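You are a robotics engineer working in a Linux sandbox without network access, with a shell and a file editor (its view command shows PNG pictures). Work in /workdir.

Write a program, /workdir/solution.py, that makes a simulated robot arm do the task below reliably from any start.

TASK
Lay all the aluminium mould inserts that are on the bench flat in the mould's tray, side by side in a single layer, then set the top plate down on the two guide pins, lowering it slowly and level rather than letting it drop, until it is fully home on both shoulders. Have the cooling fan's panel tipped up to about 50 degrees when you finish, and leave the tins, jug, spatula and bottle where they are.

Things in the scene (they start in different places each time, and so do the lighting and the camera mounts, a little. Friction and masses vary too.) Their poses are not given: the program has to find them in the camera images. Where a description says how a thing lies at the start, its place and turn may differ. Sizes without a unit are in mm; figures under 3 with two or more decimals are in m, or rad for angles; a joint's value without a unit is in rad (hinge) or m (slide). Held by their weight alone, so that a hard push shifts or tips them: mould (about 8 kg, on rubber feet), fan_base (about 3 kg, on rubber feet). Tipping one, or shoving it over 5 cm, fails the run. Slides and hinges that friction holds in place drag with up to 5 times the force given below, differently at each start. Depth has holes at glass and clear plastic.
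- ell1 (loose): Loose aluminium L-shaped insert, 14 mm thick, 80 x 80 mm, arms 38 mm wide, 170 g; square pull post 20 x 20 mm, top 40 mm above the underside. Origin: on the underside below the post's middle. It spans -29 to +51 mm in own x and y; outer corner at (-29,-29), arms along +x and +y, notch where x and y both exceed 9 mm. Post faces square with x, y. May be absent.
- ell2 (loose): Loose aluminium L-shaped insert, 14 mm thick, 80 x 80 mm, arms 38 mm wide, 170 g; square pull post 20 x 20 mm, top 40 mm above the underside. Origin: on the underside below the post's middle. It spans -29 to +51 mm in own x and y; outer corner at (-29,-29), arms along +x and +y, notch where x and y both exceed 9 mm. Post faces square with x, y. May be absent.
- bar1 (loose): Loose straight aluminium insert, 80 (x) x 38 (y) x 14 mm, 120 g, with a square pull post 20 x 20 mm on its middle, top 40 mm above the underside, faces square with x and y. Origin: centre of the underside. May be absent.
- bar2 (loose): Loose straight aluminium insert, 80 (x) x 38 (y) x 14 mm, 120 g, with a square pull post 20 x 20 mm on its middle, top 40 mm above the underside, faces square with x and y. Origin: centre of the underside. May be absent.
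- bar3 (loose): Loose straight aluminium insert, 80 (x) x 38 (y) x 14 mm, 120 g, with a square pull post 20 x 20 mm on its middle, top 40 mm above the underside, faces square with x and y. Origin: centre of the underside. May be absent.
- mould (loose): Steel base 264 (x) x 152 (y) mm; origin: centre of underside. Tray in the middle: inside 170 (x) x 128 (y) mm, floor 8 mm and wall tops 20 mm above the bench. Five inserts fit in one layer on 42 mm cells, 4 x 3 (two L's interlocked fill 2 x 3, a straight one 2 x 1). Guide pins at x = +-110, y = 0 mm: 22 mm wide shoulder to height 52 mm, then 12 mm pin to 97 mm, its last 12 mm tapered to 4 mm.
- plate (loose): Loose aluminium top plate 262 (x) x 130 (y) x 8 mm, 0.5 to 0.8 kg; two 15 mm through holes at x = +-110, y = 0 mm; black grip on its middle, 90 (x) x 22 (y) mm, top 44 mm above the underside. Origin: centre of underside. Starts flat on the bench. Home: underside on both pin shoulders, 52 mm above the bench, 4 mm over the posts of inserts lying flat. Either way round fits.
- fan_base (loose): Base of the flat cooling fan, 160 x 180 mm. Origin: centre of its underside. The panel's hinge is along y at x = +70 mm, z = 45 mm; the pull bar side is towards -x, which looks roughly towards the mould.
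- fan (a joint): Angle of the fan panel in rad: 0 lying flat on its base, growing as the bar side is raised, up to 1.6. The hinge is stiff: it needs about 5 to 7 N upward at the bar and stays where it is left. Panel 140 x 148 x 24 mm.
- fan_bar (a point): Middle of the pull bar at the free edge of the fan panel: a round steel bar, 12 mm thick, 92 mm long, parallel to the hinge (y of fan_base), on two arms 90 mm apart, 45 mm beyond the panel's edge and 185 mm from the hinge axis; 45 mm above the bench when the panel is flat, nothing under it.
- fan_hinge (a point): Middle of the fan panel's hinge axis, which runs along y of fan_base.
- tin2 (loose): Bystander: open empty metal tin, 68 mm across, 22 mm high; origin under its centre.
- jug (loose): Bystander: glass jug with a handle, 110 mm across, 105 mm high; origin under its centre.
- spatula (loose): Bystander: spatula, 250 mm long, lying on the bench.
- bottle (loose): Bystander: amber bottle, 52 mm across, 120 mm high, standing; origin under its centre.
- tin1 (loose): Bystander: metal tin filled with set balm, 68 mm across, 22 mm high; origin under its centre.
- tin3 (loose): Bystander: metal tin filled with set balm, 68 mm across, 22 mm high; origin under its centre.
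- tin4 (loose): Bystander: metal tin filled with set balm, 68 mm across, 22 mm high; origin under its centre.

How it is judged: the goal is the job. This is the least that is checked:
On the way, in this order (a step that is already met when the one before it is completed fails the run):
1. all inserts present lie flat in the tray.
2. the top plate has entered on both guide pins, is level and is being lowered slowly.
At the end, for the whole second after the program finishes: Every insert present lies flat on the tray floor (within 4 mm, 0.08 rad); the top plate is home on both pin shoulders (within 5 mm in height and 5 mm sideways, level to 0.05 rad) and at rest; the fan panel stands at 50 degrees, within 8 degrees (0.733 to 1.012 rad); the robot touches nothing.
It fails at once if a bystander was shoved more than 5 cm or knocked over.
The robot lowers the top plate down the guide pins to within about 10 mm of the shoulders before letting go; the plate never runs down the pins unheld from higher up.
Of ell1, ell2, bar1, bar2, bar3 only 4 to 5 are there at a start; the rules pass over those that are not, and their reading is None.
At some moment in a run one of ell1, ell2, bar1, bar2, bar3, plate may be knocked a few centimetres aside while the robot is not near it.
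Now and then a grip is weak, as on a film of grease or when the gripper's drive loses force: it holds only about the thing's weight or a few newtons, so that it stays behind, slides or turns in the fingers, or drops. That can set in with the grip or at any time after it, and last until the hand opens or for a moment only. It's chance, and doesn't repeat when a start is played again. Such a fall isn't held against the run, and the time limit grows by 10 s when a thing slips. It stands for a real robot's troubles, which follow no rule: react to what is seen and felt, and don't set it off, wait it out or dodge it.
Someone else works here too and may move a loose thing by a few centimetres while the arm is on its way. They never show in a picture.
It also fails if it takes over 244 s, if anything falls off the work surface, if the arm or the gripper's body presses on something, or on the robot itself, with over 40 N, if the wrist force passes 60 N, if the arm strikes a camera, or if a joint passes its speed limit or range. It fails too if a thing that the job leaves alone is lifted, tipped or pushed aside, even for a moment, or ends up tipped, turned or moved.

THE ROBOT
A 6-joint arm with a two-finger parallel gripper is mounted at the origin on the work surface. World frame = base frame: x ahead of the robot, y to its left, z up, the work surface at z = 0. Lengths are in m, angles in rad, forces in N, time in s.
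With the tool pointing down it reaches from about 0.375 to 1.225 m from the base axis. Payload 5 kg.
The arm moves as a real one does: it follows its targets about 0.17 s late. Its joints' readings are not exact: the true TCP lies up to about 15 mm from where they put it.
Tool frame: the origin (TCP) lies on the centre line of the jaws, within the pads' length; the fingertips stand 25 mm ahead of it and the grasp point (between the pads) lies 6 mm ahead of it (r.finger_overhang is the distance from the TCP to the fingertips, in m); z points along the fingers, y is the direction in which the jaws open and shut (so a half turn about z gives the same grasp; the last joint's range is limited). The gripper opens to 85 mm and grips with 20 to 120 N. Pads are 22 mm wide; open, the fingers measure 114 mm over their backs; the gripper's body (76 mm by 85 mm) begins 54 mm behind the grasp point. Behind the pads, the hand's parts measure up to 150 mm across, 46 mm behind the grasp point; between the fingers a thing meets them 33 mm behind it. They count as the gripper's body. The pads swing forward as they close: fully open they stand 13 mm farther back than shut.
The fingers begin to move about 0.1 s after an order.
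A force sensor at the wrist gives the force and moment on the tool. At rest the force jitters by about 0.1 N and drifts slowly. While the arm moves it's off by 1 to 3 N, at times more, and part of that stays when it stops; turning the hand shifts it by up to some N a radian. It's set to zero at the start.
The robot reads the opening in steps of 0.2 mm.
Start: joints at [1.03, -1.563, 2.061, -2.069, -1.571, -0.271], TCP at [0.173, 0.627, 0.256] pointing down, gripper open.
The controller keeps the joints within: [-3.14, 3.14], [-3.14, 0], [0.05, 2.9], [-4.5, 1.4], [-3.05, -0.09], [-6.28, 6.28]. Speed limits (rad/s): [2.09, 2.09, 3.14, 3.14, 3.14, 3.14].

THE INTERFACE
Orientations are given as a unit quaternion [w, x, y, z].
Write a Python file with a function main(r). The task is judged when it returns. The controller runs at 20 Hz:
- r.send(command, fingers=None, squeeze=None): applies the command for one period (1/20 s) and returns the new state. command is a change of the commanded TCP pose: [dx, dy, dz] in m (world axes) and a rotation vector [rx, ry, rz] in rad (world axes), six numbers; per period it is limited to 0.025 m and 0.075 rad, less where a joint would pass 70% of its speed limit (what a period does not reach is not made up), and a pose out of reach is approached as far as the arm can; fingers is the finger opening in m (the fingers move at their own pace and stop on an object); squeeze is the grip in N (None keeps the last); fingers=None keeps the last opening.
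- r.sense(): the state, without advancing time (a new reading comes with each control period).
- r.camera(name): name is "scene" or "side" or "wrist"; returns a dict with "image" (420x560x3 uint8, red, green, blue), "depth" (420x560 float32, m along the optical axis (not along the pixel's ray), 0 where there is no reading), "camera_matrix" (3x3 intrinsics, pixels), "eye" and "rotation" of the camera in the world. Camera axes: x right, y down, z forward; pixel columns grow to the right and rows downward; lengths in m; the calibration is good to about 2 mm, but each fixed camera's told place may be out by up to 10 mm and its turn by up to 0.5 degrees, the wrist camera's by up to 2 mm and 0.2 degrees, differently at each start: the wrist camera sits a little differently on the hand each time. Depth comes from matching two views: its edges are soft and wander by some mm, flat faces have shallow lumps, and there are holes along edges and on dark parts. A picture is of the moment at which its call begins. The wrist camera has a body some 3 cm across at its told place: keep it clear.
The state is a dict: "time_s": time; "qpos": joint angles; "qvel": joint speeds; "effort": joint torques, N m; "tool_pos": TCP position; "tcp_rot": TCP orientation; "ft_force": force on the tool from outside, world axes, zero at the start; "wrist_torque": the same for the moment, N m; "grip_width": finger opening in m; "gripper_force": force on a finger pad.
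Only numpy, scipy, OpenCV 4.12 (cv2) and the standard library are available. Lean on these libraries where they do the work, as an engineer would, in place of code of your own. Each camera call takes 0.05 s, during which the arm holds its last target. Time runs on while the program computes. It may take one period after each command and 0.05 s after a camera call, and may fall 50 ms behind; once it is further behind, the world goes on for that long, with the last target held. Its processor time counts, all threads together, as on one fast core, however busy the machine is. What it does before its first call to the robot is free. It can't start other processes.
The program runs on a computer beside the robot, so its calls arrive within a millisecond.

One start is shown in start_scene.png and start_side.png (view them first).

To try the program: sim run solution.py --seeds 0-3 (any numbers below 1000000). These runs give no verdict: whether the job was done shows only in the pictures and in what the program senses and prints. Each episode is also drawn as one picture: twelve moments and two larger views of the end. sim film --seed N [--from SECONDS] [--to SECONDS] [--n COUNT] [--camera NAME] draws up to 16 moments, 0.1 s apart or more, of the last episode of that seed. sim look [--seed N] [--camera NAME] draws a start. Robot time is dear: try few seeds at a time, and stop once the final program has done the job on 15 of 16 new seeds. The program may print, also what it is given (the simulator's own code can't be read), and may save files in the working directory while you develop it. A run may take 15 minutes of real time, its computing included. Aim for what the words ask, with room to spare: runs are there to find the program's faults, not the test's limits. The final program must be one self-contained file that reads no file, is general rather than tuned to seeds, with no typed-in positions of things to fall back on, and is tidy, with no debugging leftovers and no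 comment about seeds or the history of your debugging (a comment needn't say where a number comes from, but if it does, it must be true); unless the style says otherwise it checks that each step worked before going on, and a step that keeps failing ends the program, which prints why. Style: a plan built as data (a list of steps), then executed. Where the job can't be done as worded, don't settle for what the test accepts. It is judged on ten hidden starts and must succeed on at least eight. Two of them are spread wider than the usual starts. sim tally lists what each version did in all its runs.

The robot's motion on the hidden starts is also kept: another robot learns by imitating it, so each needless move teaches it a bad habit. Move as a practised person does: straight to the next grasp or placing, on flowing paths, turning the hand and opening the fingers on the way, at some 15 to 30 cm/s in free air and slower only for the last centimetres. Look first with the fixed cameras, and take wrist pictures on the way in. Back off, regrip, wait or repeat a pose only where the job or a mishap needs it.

```bash
cd /workdir; ls -la; sim --help; nproc; python3 -c "import numpy,scipy,cv2;print(numpy.__version__,scipy.__version__,cv2.__version__)"; python3 --version
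```

View /workdir/start_scene.png

View /workdir/start_side.png

```text
total 660
drwxr-xr-x  3 agent agent   4096 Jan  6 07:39 .
drwxr-xr-x 23 root  root    4096 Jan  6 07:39 ..
drwxr-xr-x  2 agent agent   4096 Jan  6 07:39 pics
-rw-r--r--  1 agent agent 307242 Jan  1  1970 start_scene.png
-rw-r--r--  1 agent agent 349210 Jan  1  1970 start_side.png
usage: sim [-h] {run,look,film,tally} ...

positional arguments:
  {run,look,film,tally}

options:
  -h, --help            show this help message and exit
4
2.3.5 1.16.1 4.12.0
Python 3.13.15
```

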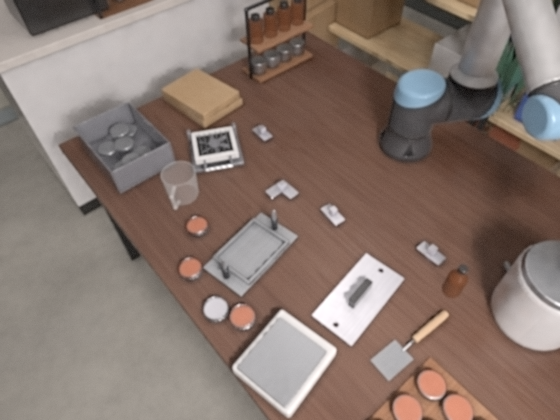

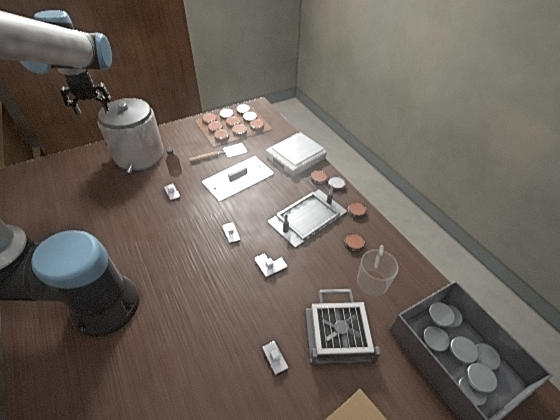

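```bash
cd /workdir; for c in run look film tally; do sim $c --help; done; ls pics; sim tally
```

```text
usage: sim run [-h] [--seeds SEEDS] [--film] program

positional arguments:
  program

options:
  -h, --help     show this help message and exit
  --seeds SEEDS
  --film
usage: sim look [-h] [--seed SEED] [--camera CAMERA]

options:
  -h, --help       show this help message and exit
  --seed SEED
  --camera CAMERA
usage: sim film [-h] [--seed SEED] [--from START] [--to STOP] [--n N]
                [--camera CAMERA]

options:
  -h, --help       show this help message and exit
  --seed SEED
  --from START
  --to STOP
  --n N
  --camera CAMERA
usage: sim tally [-h] [program]

positional arguments:
  program

options:
  -h, --help  show this help message and exit
no runs yet
```

```bash
cd /workdir; mkdir -p data; cat > probe.py <<'E'
import numpy as np, pickle, time, os
def main(r):
    s=r.sense()
    out={'s':s}
    for n in ('scene','side','wrist'):
        out[n]=r.camera(n)
    out['scene2']=r.camera('scene'); out['side2']=r.camera('side')
    k=len(os.listdir('data'))
    pickle.dump(out,open('data/start_%d_%d.pkl'%(int(time.time()*10)%100000,os.getpid()),'wb'))
    print(s, r.finger_overhang, [a for a in dir(r) if not a.startswith('_')])
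    for n in ('scene','side','wrist'):
        print(n,out[n]['eye'],out[n]['rotation'],out[n]['camera_matrix'])
E
time sim run probe.py --seeds 0-1; ls data pics
```

```text
seed 0: ran (1.55 s)
  peaks (forces smoothed over 0.04 s; joint_speed as a share of its limit): {'wrist_N': 0.02, 'joint_speed': 0.0}
  printed:
    {'time_s': 0.0, 'qpos': array([ 1.0299968 , -1.56330159,  2.06120603, -2.068799  , -1.57079827,
           -0.27100816]), 'qvel': array([ 1.10592289e-03, -6.91186533e-04, -2.20010002e-03, -4.98183378e-04,
           -2.37513035e-03,  9.71250308e-05]), 'effort': array([ 1.42622033e-02, -4.16382081e+01, -4.16986466e+01, -4.15571621e+00,
            1.35512905e-02,  6.60475331e-03]), 'tool_pos': array([0.17325958, 0.62649755, 0.25634328]), 'tcp_rot': array([-1.72909280e-05,  7.95779601e-01,  6.05586347e-01,  4.59823655e-05]), 'ft_force': array([0., 0., 0.]), 'wrist_torque': array([-4.81820628e-05, -6.77937016e-04,  4.10091151e-04]), 'gripper_force': 0.0, 'grip_width': 0.08543999999999999} 0.025 ['IKError', 'camera', 'finger_overhang', 'send', 'sense']
    scene [1.09723683 0.65623449 1.13947634] [-0.11264228  0.31279973  0.89262719 -0.30444169] [[439.23131417   0.         280.22499245]
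     [  0.         439.23131417 210.91846279]
     [  0.           0.           1.        ]]
    side [ 0.20549165 -0.69177648  0.92795414] [-0.3523201   0.90245838 -0.23056241  0.09099668] [[346.40588913   0.         280.52988256]
     [  0.         346.40588913 218.97138429]
     [  0.           0.           1.        ]]
    wrist [0.18758729 0.69963563 0.37370298] [ 0.14558263  0.98015263 -0.13307683 -0.01992681] [[422.62524227   0.         277.3240446 ]
     [  0.         422.62524227 211.60249711]
     [  0.           0.           1.        ]]
seed 1: ran (1.55 s)
  peaks (forces smoothed over 0.04 s; joint_speed as a share of its limit): {'wrist_N': 0.02, 'joint_speed': 0.0}
  printed:
    {'time_s': 0.0, 'qpos': array([ 1.03000064, -1.56329808,  2.06120068, -2.06880282, -1.57079719,
           -0.27099801]), 'qvel': array([-0.0002854 ,  0.0002896 , -0.00190336,  0.00025544,  0.00149648,
            0.00185265]), 'effort': array([ 1.77739856e-02, -4.16594438e+01, -4.16906315e+01, -4.15331124e+00,
            3.14465517e-02,  1.52076596e-02]), 'tool_pos': array([0.17325907, 0.62650193, 0.25634486]), 'tcp_rot': array([-1.88428539e-05,  7.95781513e-01,  6.05583834e-01,  4.84087715e-05]), 'ft_force': array([0., 0., 0.]), 'wrist_torque': array([0.00785768, 0.00523815, 0.00296086]), 'gripper_force': 0.0, 'grip_width': 0.08543999999999999} 0.025 ['IKError', 'camera', 'finger_overhang', 'send', 'sense']
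    scene [1.10176071 0.63598911 1.09727092] [-0.11382837  0.32379621  0.88880682 -0.30368001] [[439.23131417   0.         280.22499245]
     [  0.         439.23131417 210.91846279]
     [  0.           0.           1.        ]]
    side [ 0.20516994 -0.67786337  0.94285319] [-0.34805385  0.90030631 -0.24725113  0.08469915] [[346.40588913   0.         280.52988256]
     [  0.         346.40588913 218.97138429]
     [  0.           0.           1.        ]]
    wrist [0.18758684 0.69963582 0.37370327] [ 0.14558263  0.98015263 -0.13307683 -0.01992681] [[422.62524227   0.         277.3240446 ]
     [  0.         422.62524227 211.60249711]
     [  0.           0.           1.        ]]
2 run
data:
start_11894_888.pkl
start_11896_889.pkl

pics:

real	0m4.563s
user	0m0.027s
sys	0m0.004s
```

```bash
cd /workdir; sed -i '/print/d;/for n in (.scene.,.side.,.wrist.):$/{x;s/^/x/;/xx/{x;d};x}' probe.py; cat probe.py; sim run probe.py --seeds 2-11 | grep -v peaks; ls data pics; ls -la . /tmp
```

```text
import numpy as np, pickle, time, os
def main(r):
    s=r.sense()
    out={'s':s}
    for n in ('scene','side','wrist'):
        out[n]=r.camera(n)
    out['scene2']=r.camera('scene'); out['side2']=r.camera('side')
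    k=len(os.listdir('data'))
    pickle.dump(out,open('data/start_%d_%d.pkl'%(int(time.time()*10)%100000,os.getpid()),'wb'))
seed 2: ran (1.55 s)
seed 3: ran (1.55 s)
seed 4: ran (1.55 s)
seed 5: ran (1.55 s)
seed 6: ran (1.55 s)
seed 7: ran (1.55 s)
seed 8: ran (1.55 s)
seed 9: ran (1.55 s)
seed 10: ran (1.55 s)
seed 11: ran (1.55 s)
10 run
data:
start_11894_888.pkl
start_11896_889.pkl
start_11995_1379.pkl
start_11996_1381.pkl
start_11997_1377.pkl
start_11998_1380.pkl
start_12043_2301.pkl
start_12046_2303.pkl
start_12046_2307.pkl
start_12046_2310.pkl
start_12081_3225.pkl
start_12084_3228.pkl

pics:
.:
total 668
drwxr-xr-x  4 agent agent   4096 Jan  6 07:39 .
drwxr-xr-x 23 root  root    4096 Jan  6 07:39 ..
drwxr-xr-x  2 agent agent   4096 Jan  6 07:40 data
drwxr-xr-x  2 agent agent   4096 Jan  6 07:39 pics
-rw-r--r--  1 agent agent    341 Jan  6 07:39 probe.py
-rw-r--r--  1 agent agent 307242 Jan  1  1970 start_scene.png
-rw-r--r--  1 agent agent 349210 Jan  1  1970 start_side.png

/tmp:
total 24
drwxrwxrwt  6 root  root  4096 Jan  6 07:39 .
drwxr-xr-x 23 root  root  4096 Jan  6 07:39 ..
drwx------  3 agent agent 4096 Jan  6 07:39 bash_jobs.1000
drwxrwx--x  2   643   643 4096 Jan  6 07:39 bash_tool_d505703c-6331-4278-9f96-a7e2c65a263a
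drwxr-xr-x  3   643   643 4096 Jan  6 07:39 line_io_timeout_responses
drwx------  2 61001 61001 4096 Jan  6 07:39 rq
```

```bash
cd /workdir; cat > v1.py <<'E'
import pickle,glob,numpy as np,cv2
from scipy.spatial.transform import Rotation as R
fs=sorted(glob.glob('data/start*'))
D=[pickle.load(open(f,'rb')) for f in fs]
for n in('scene','side'):
    ims=[d[n]['image'][...,::-1] for d in D]
    cv2.imwrite(f'pics/all_{n}.png',np.vstack([np.hstack(ims[i*3:i*3+3]) for i in range(4)]))
def cloud(c):
    K=c['camera_matrix'];z=c['depth'];v,u=np.indices(z.shape)
    P=np.stack([(u-K[0,2])/K[0,0]*z,(v-K[1,2])/K[1,1]*z,z],-1)
    return P@R.from_quat(c['rotation'],scalar_first=True).as_matrix().T+c['eye']
rows=[]
for n in('scene','side','wrist'):
    c=D[0][n];P=cloud(c)
    h=cv2.applyColorMap(np.clip((P[...,2]+.02)/.1*255,0,255).astype('u1'),cv2.COLORMAP_TURBO);h[c['depth']==0]=0
    rows.append(cv2.resize(np.hstack([c['image'][...,::-1],h]),None,fx=1.6,fy=1.6,interpolation=cv2.INTER_NEAREST))
cv2.imwrite('pics/h.png',np.vstack(rows))
E
python3 v1.py
```

View /workdir/pics/all_scene.png

View /workdir/pics/all_side.png

View /workdir/pics/h.png

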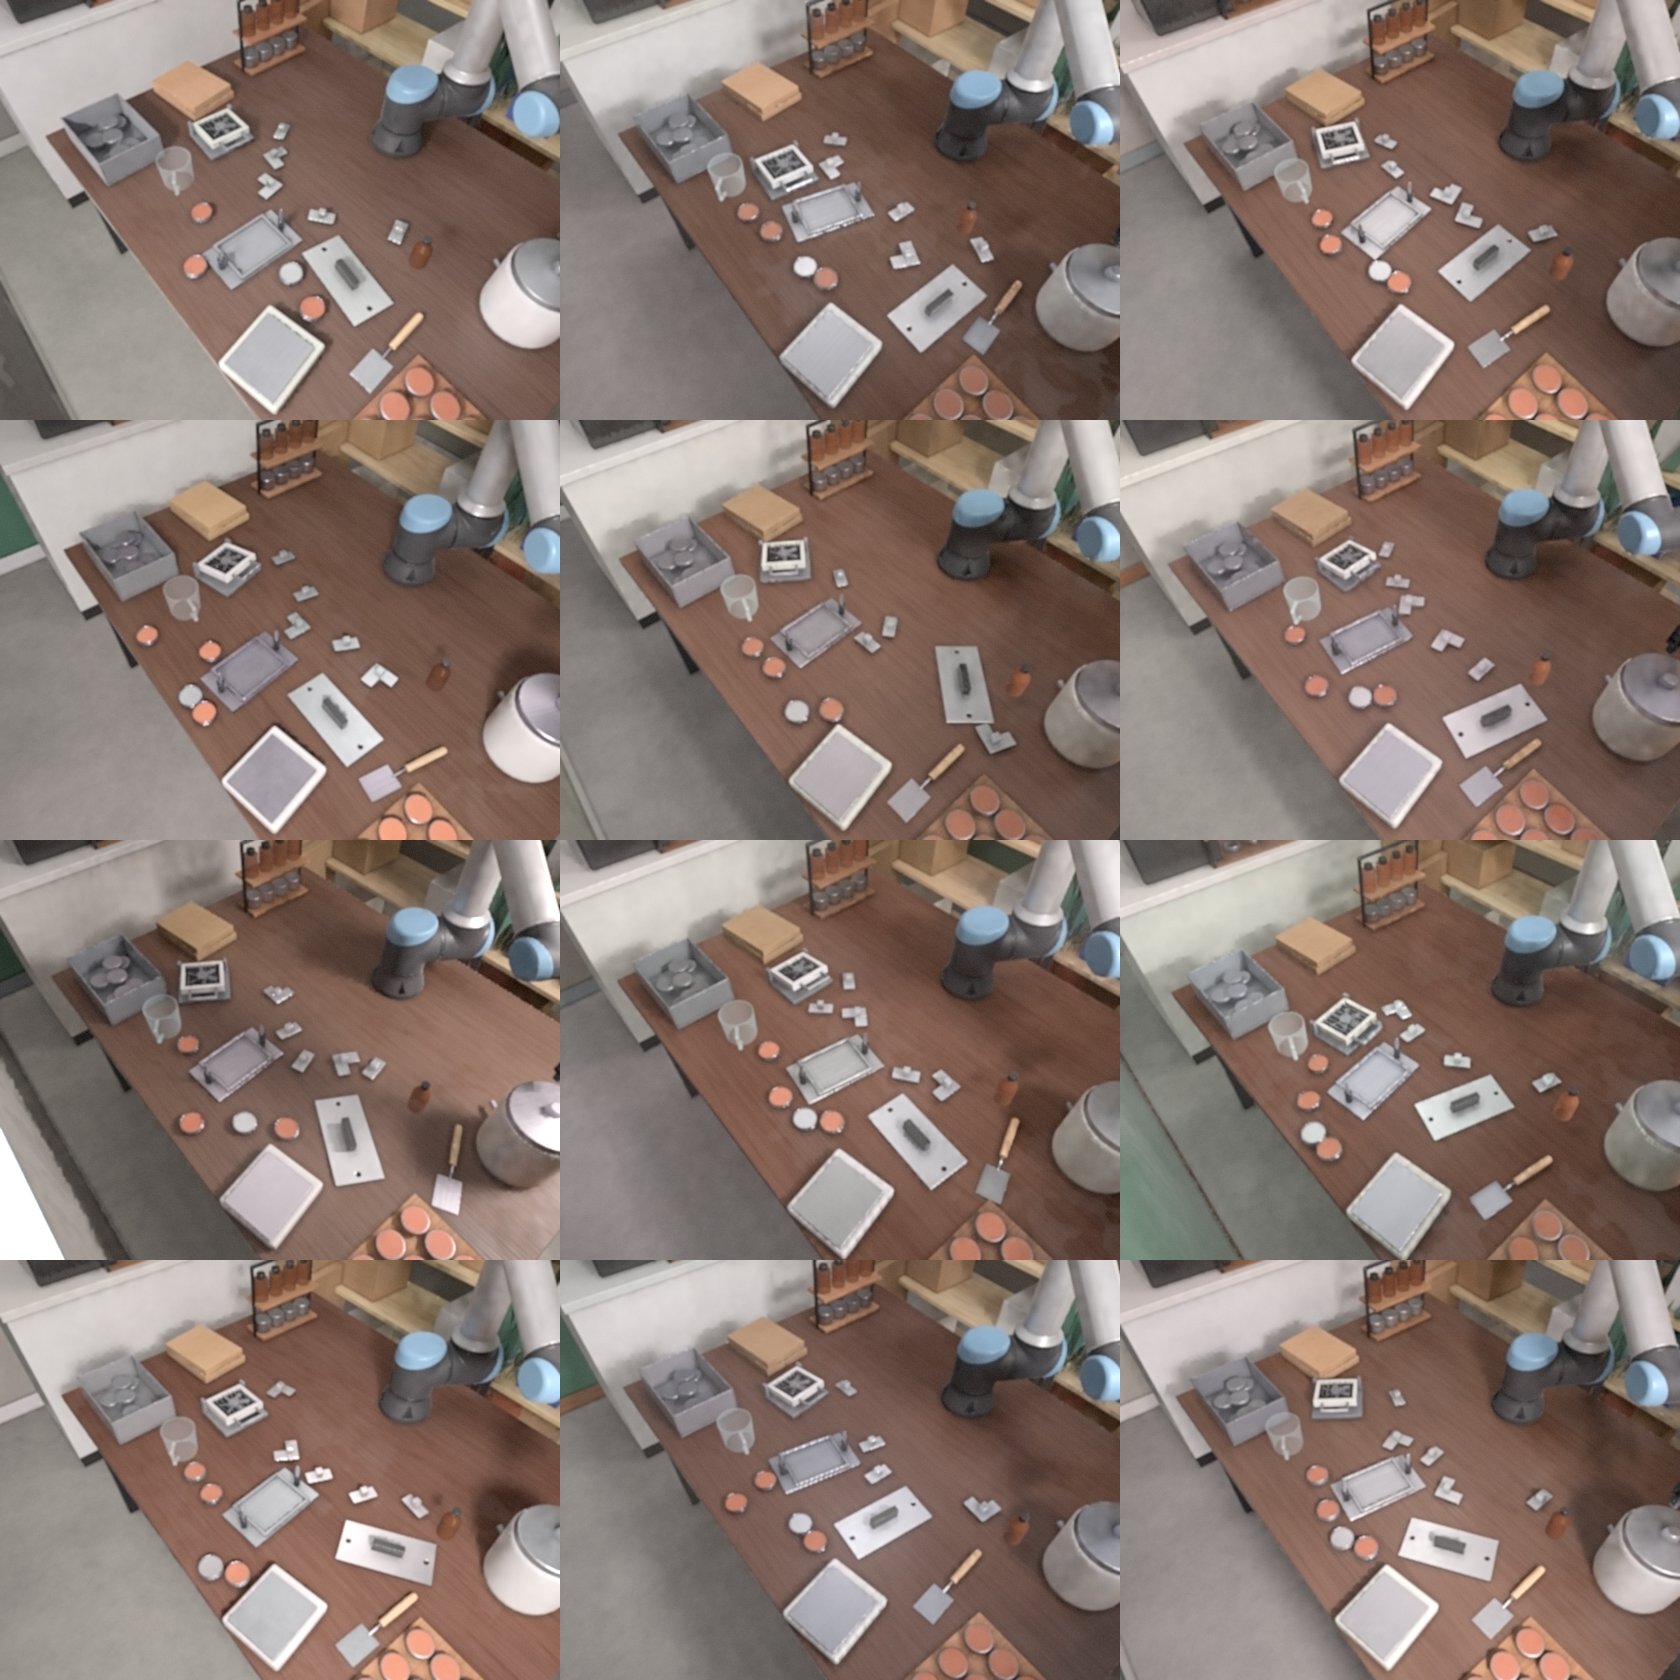

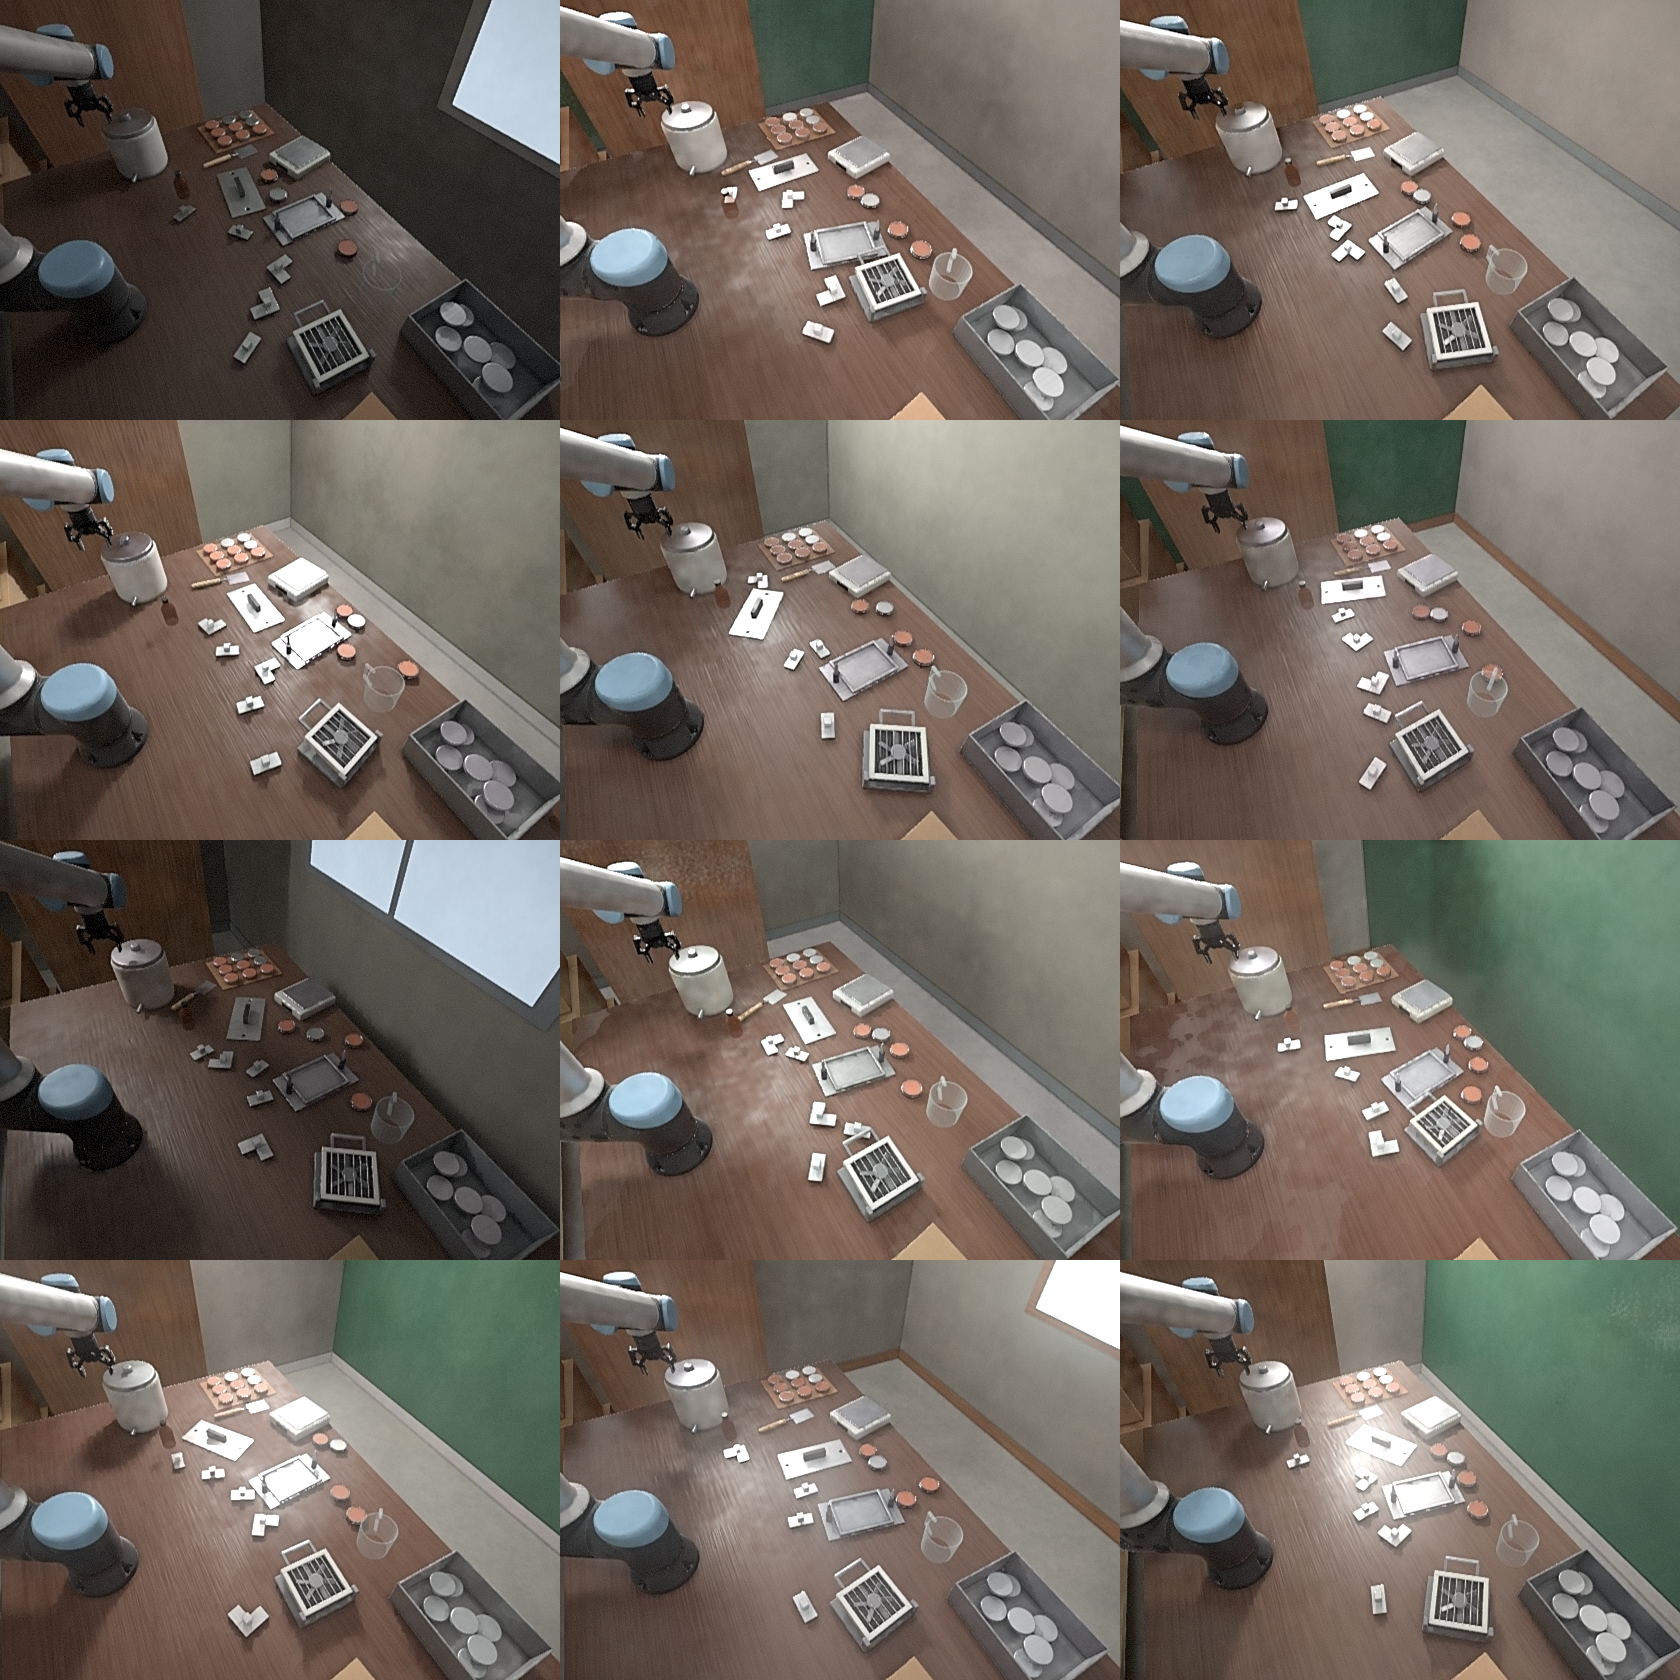

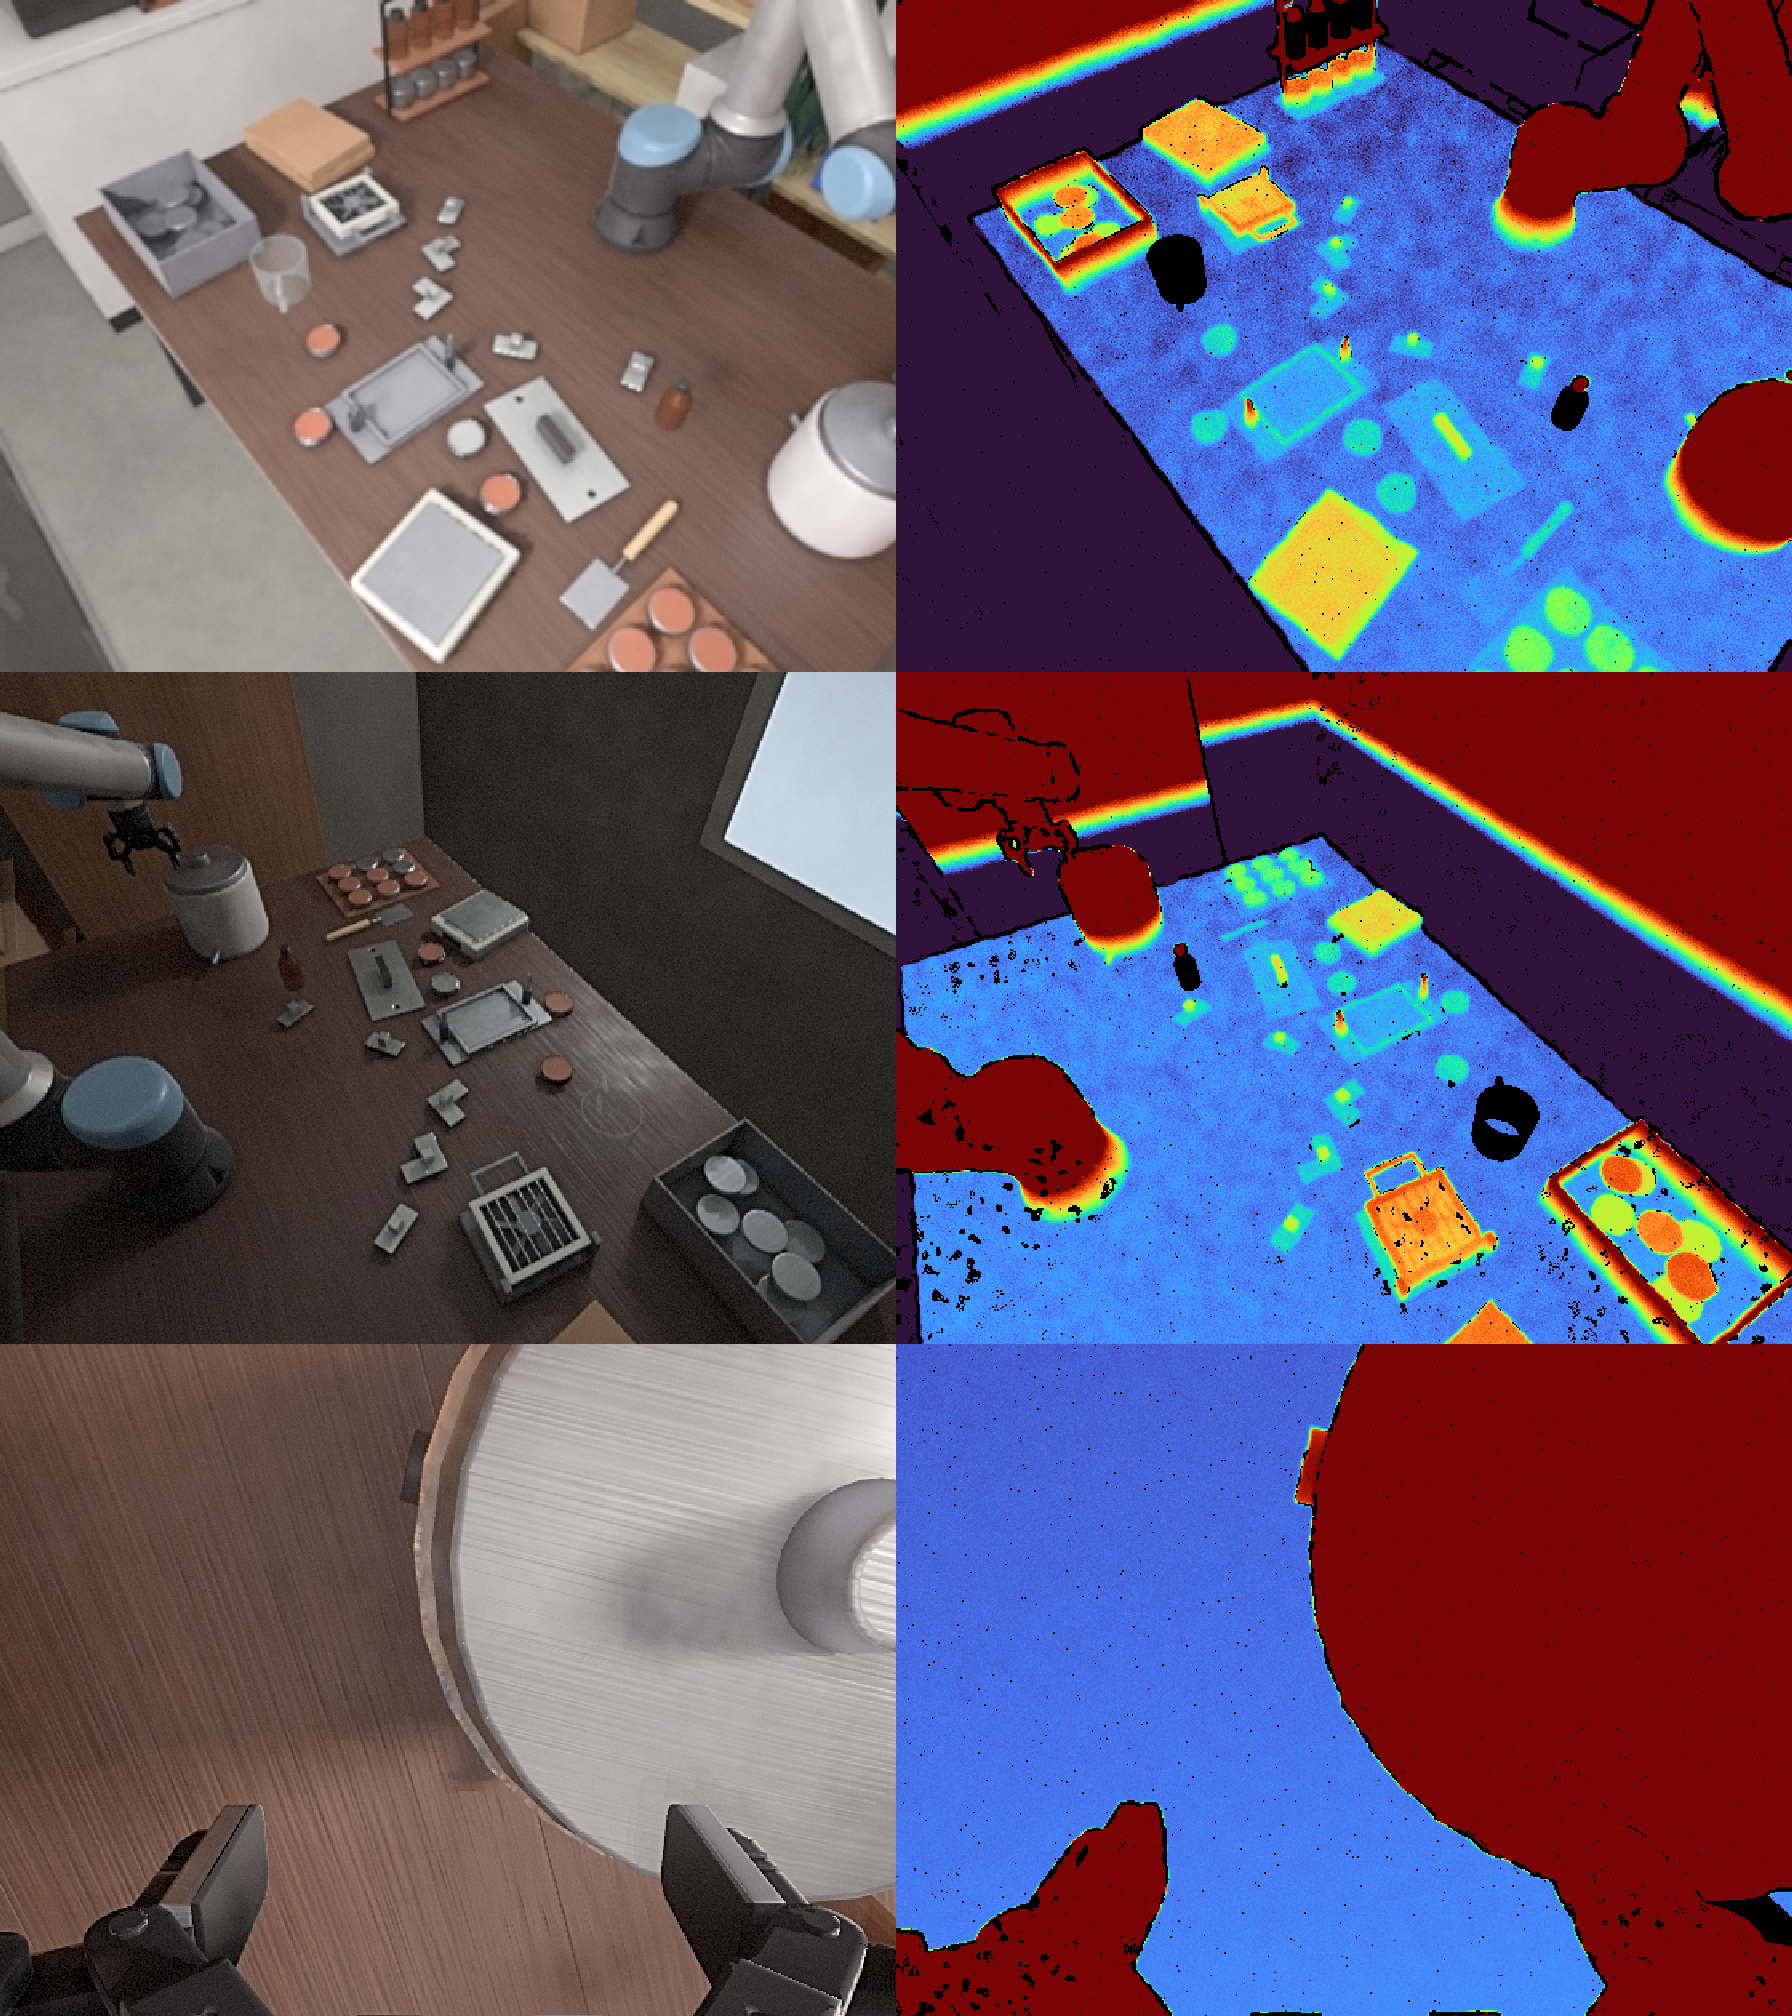

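```bash
cd /workdir; cat > v2.py <<'E'
import pickle,glob,numpy as np,cv2
from scipy.spatial.transform import Rotation as R
np.set_printoptions(precision=4,suppress=True)
fs=sorted(glob.glob('data/start*'))
D=[pickle.load(open(f,'rb')) for f in fs]
def cloud(c):
    K=c['camera_matrix'];z=c['depth'];v,u=np.indices(z.shape)
    P=np.stack([(u-K[0,2])/K[0,0]*z,(v-K[1,2])/K[1,1]*z,z],-1)
    return P@R.from_quat(c['rotation'],scalar_first=True).as_matrix().T+c['eye']
s=D[0]['s'];Rt=R.from_quat(s['tcp_rot'],scalar_first=True);w=D[0]['wrist']
print(Rt.inv().apply(w['eye']-s['tool_pos']),(Rt.inv()*R.from_quat(w['rotation'],scalar_first=True)).as_matrix())
def plane(P,ok):
    Q=P[ok&(abs(P[...,2])<.03)];co=np.zeros(3)
    A=np.c_[Q[:,:2],np.ones(len(Q))]
    for t in(.03,.01,.005,.004,.004):
        m=abs(A@co-Q[:,2])<t;co=np.linalg.lstsq(A[m],Q[m,2],rcond=None)[0]
    return co,np.std((A@co-Q[:,2])[m])
rows=[]
for i,d in enumerate(D):
    row=[]
    for n in('scene','side','wrist'):
        c=d[n];P=cloud(c);co,sd=plane(P,c['depth']>0);print(i,n,co,round(sd*1e3,2),end=' | ')
        if n=='wrist':continue
        P=P[c['depth']>0];P[:,2]-=P[:,:2]@co[:2]+co[2]
        ij=np.round((P[:,:2]-[0.0,-.8])/.003).astype(int);m=(ij>=0).all(1)&(ij[:,0]<380)&(ij[:,1]<560)
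        H=np.full((380,560),-1.);np.maximum.at(H,tuple(ij[m].T),P[m,2])
        h=cv2.applyColorMap(np.clip((H+.01)/.11*255,0,255).astype('u1'),cv2.COLORMAP_TURBO);h[H<-.03]=0
        row.append(h)
    print()
    rows.append(np.hstack(row))
cv2.imwrite('pics/h.png',cv2.resize(np.vstack([rows[1],rows[7],rows[8]]),None,fx=1.6,fy=1.6,interpolation=0))
E
python3 v2.py
```

View /workdir/pics/h.png

```text
[ 0.0743 -0.0057 -0.1174] [[-0.0001 -0.9568 -0.2908]
 [ 1.     -0.     -0.0004]
 [ 0.0003 -0.2908  0.9568]]
0 scene [ 0.0019  0.0046 -0.0077] 2.01 | 0 side [-0.003  -0.0003 -0.0026] 1.84 | 0 wrist [-0.0004 -0.0151  0.0028] 0.79 | 
1 scene [-0.0058  0.006   0.0118] 2.04 | 1 side [-0.0063  0.0051 -0.0024] 1.82 | 1 wrist [-0.0025 -0.0144  0.0023] 0.79 | 
2 scene [ 0.0006  0.0073 -0.0099] 2.03 | 2 side [0.0075 0.0037 0.0012] 1.86 | 2 wrist [ 0.0019 -0.0148  0.0023] 0.79 | 
3 scene [-0.0035 -0.0035  0.006 ] 2.04 | 3 side [0.0025 0.005  0.0052] 1.84 | 3 wrist [ 0.0007 -0.0145  0.0013] 0.79 | 
4 scene [ 0.0024 -0.0031 -0.0015] 2.03 | 4 side [ 0.0028 -0.0073 -0.0069] 1.83 | 4 wrist [-0.0015 -0.015   0.004 ] 0.79 | 
5 scene [-0.0037  0.0007  0.0085] 2.05 | 5 side [-0.0033  0.0051  0.0002] 1.87 | 5 wrist [-0.0006 -0.0152  0.0013] 0.8 | 
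6 scene [0.0037 0.0007 0.0013] 2.04 | 6 side [ 0.0068 -0.0004  0.001 ] 1.85 | 6 wrist [-0.0009 -0.0152  0.0031] 0.79 | 
7 scene [-0.005   0.0014  0.0053] 2.02 | 7 side [0.0003 0.0011 0.0026] 1.84 | 7 wrist [ 0.0005 -0.0166  0.0034] 0.79 | 
8 scene [ 0.0054 -0.0061 -0.0022] 2.01 | 8 side [-0.0019 -0.0031  0.0025] 1.85 | 8 wrist [ 0.002  -0.0156  0.0021] 0.79 | 
9 scene [ 0.0031  0.006  -0.0037] 2.03 | 9 side [-0.0027  0.0075 -0.0049] 1.85 | 9 wrist [ 0.0015 -0.0126  0.0017] 0.79 | 
10 scene [ 0.0047  0.0034 -0.0048] 2.03 | 10 side [-0.0035  0.0065  0.0079] 1.85 | 10 wrist [-0.0013 -0.014   0.0013] 0.79 | 
11 scene [-0.0036 -0.0017  0.0035] 2.03 | 11 side [0.0009 0.0025 0.0076] 1.87 | 11 wrist [ 0.0029 -0.0158  0.002 ] 0.79 |
```

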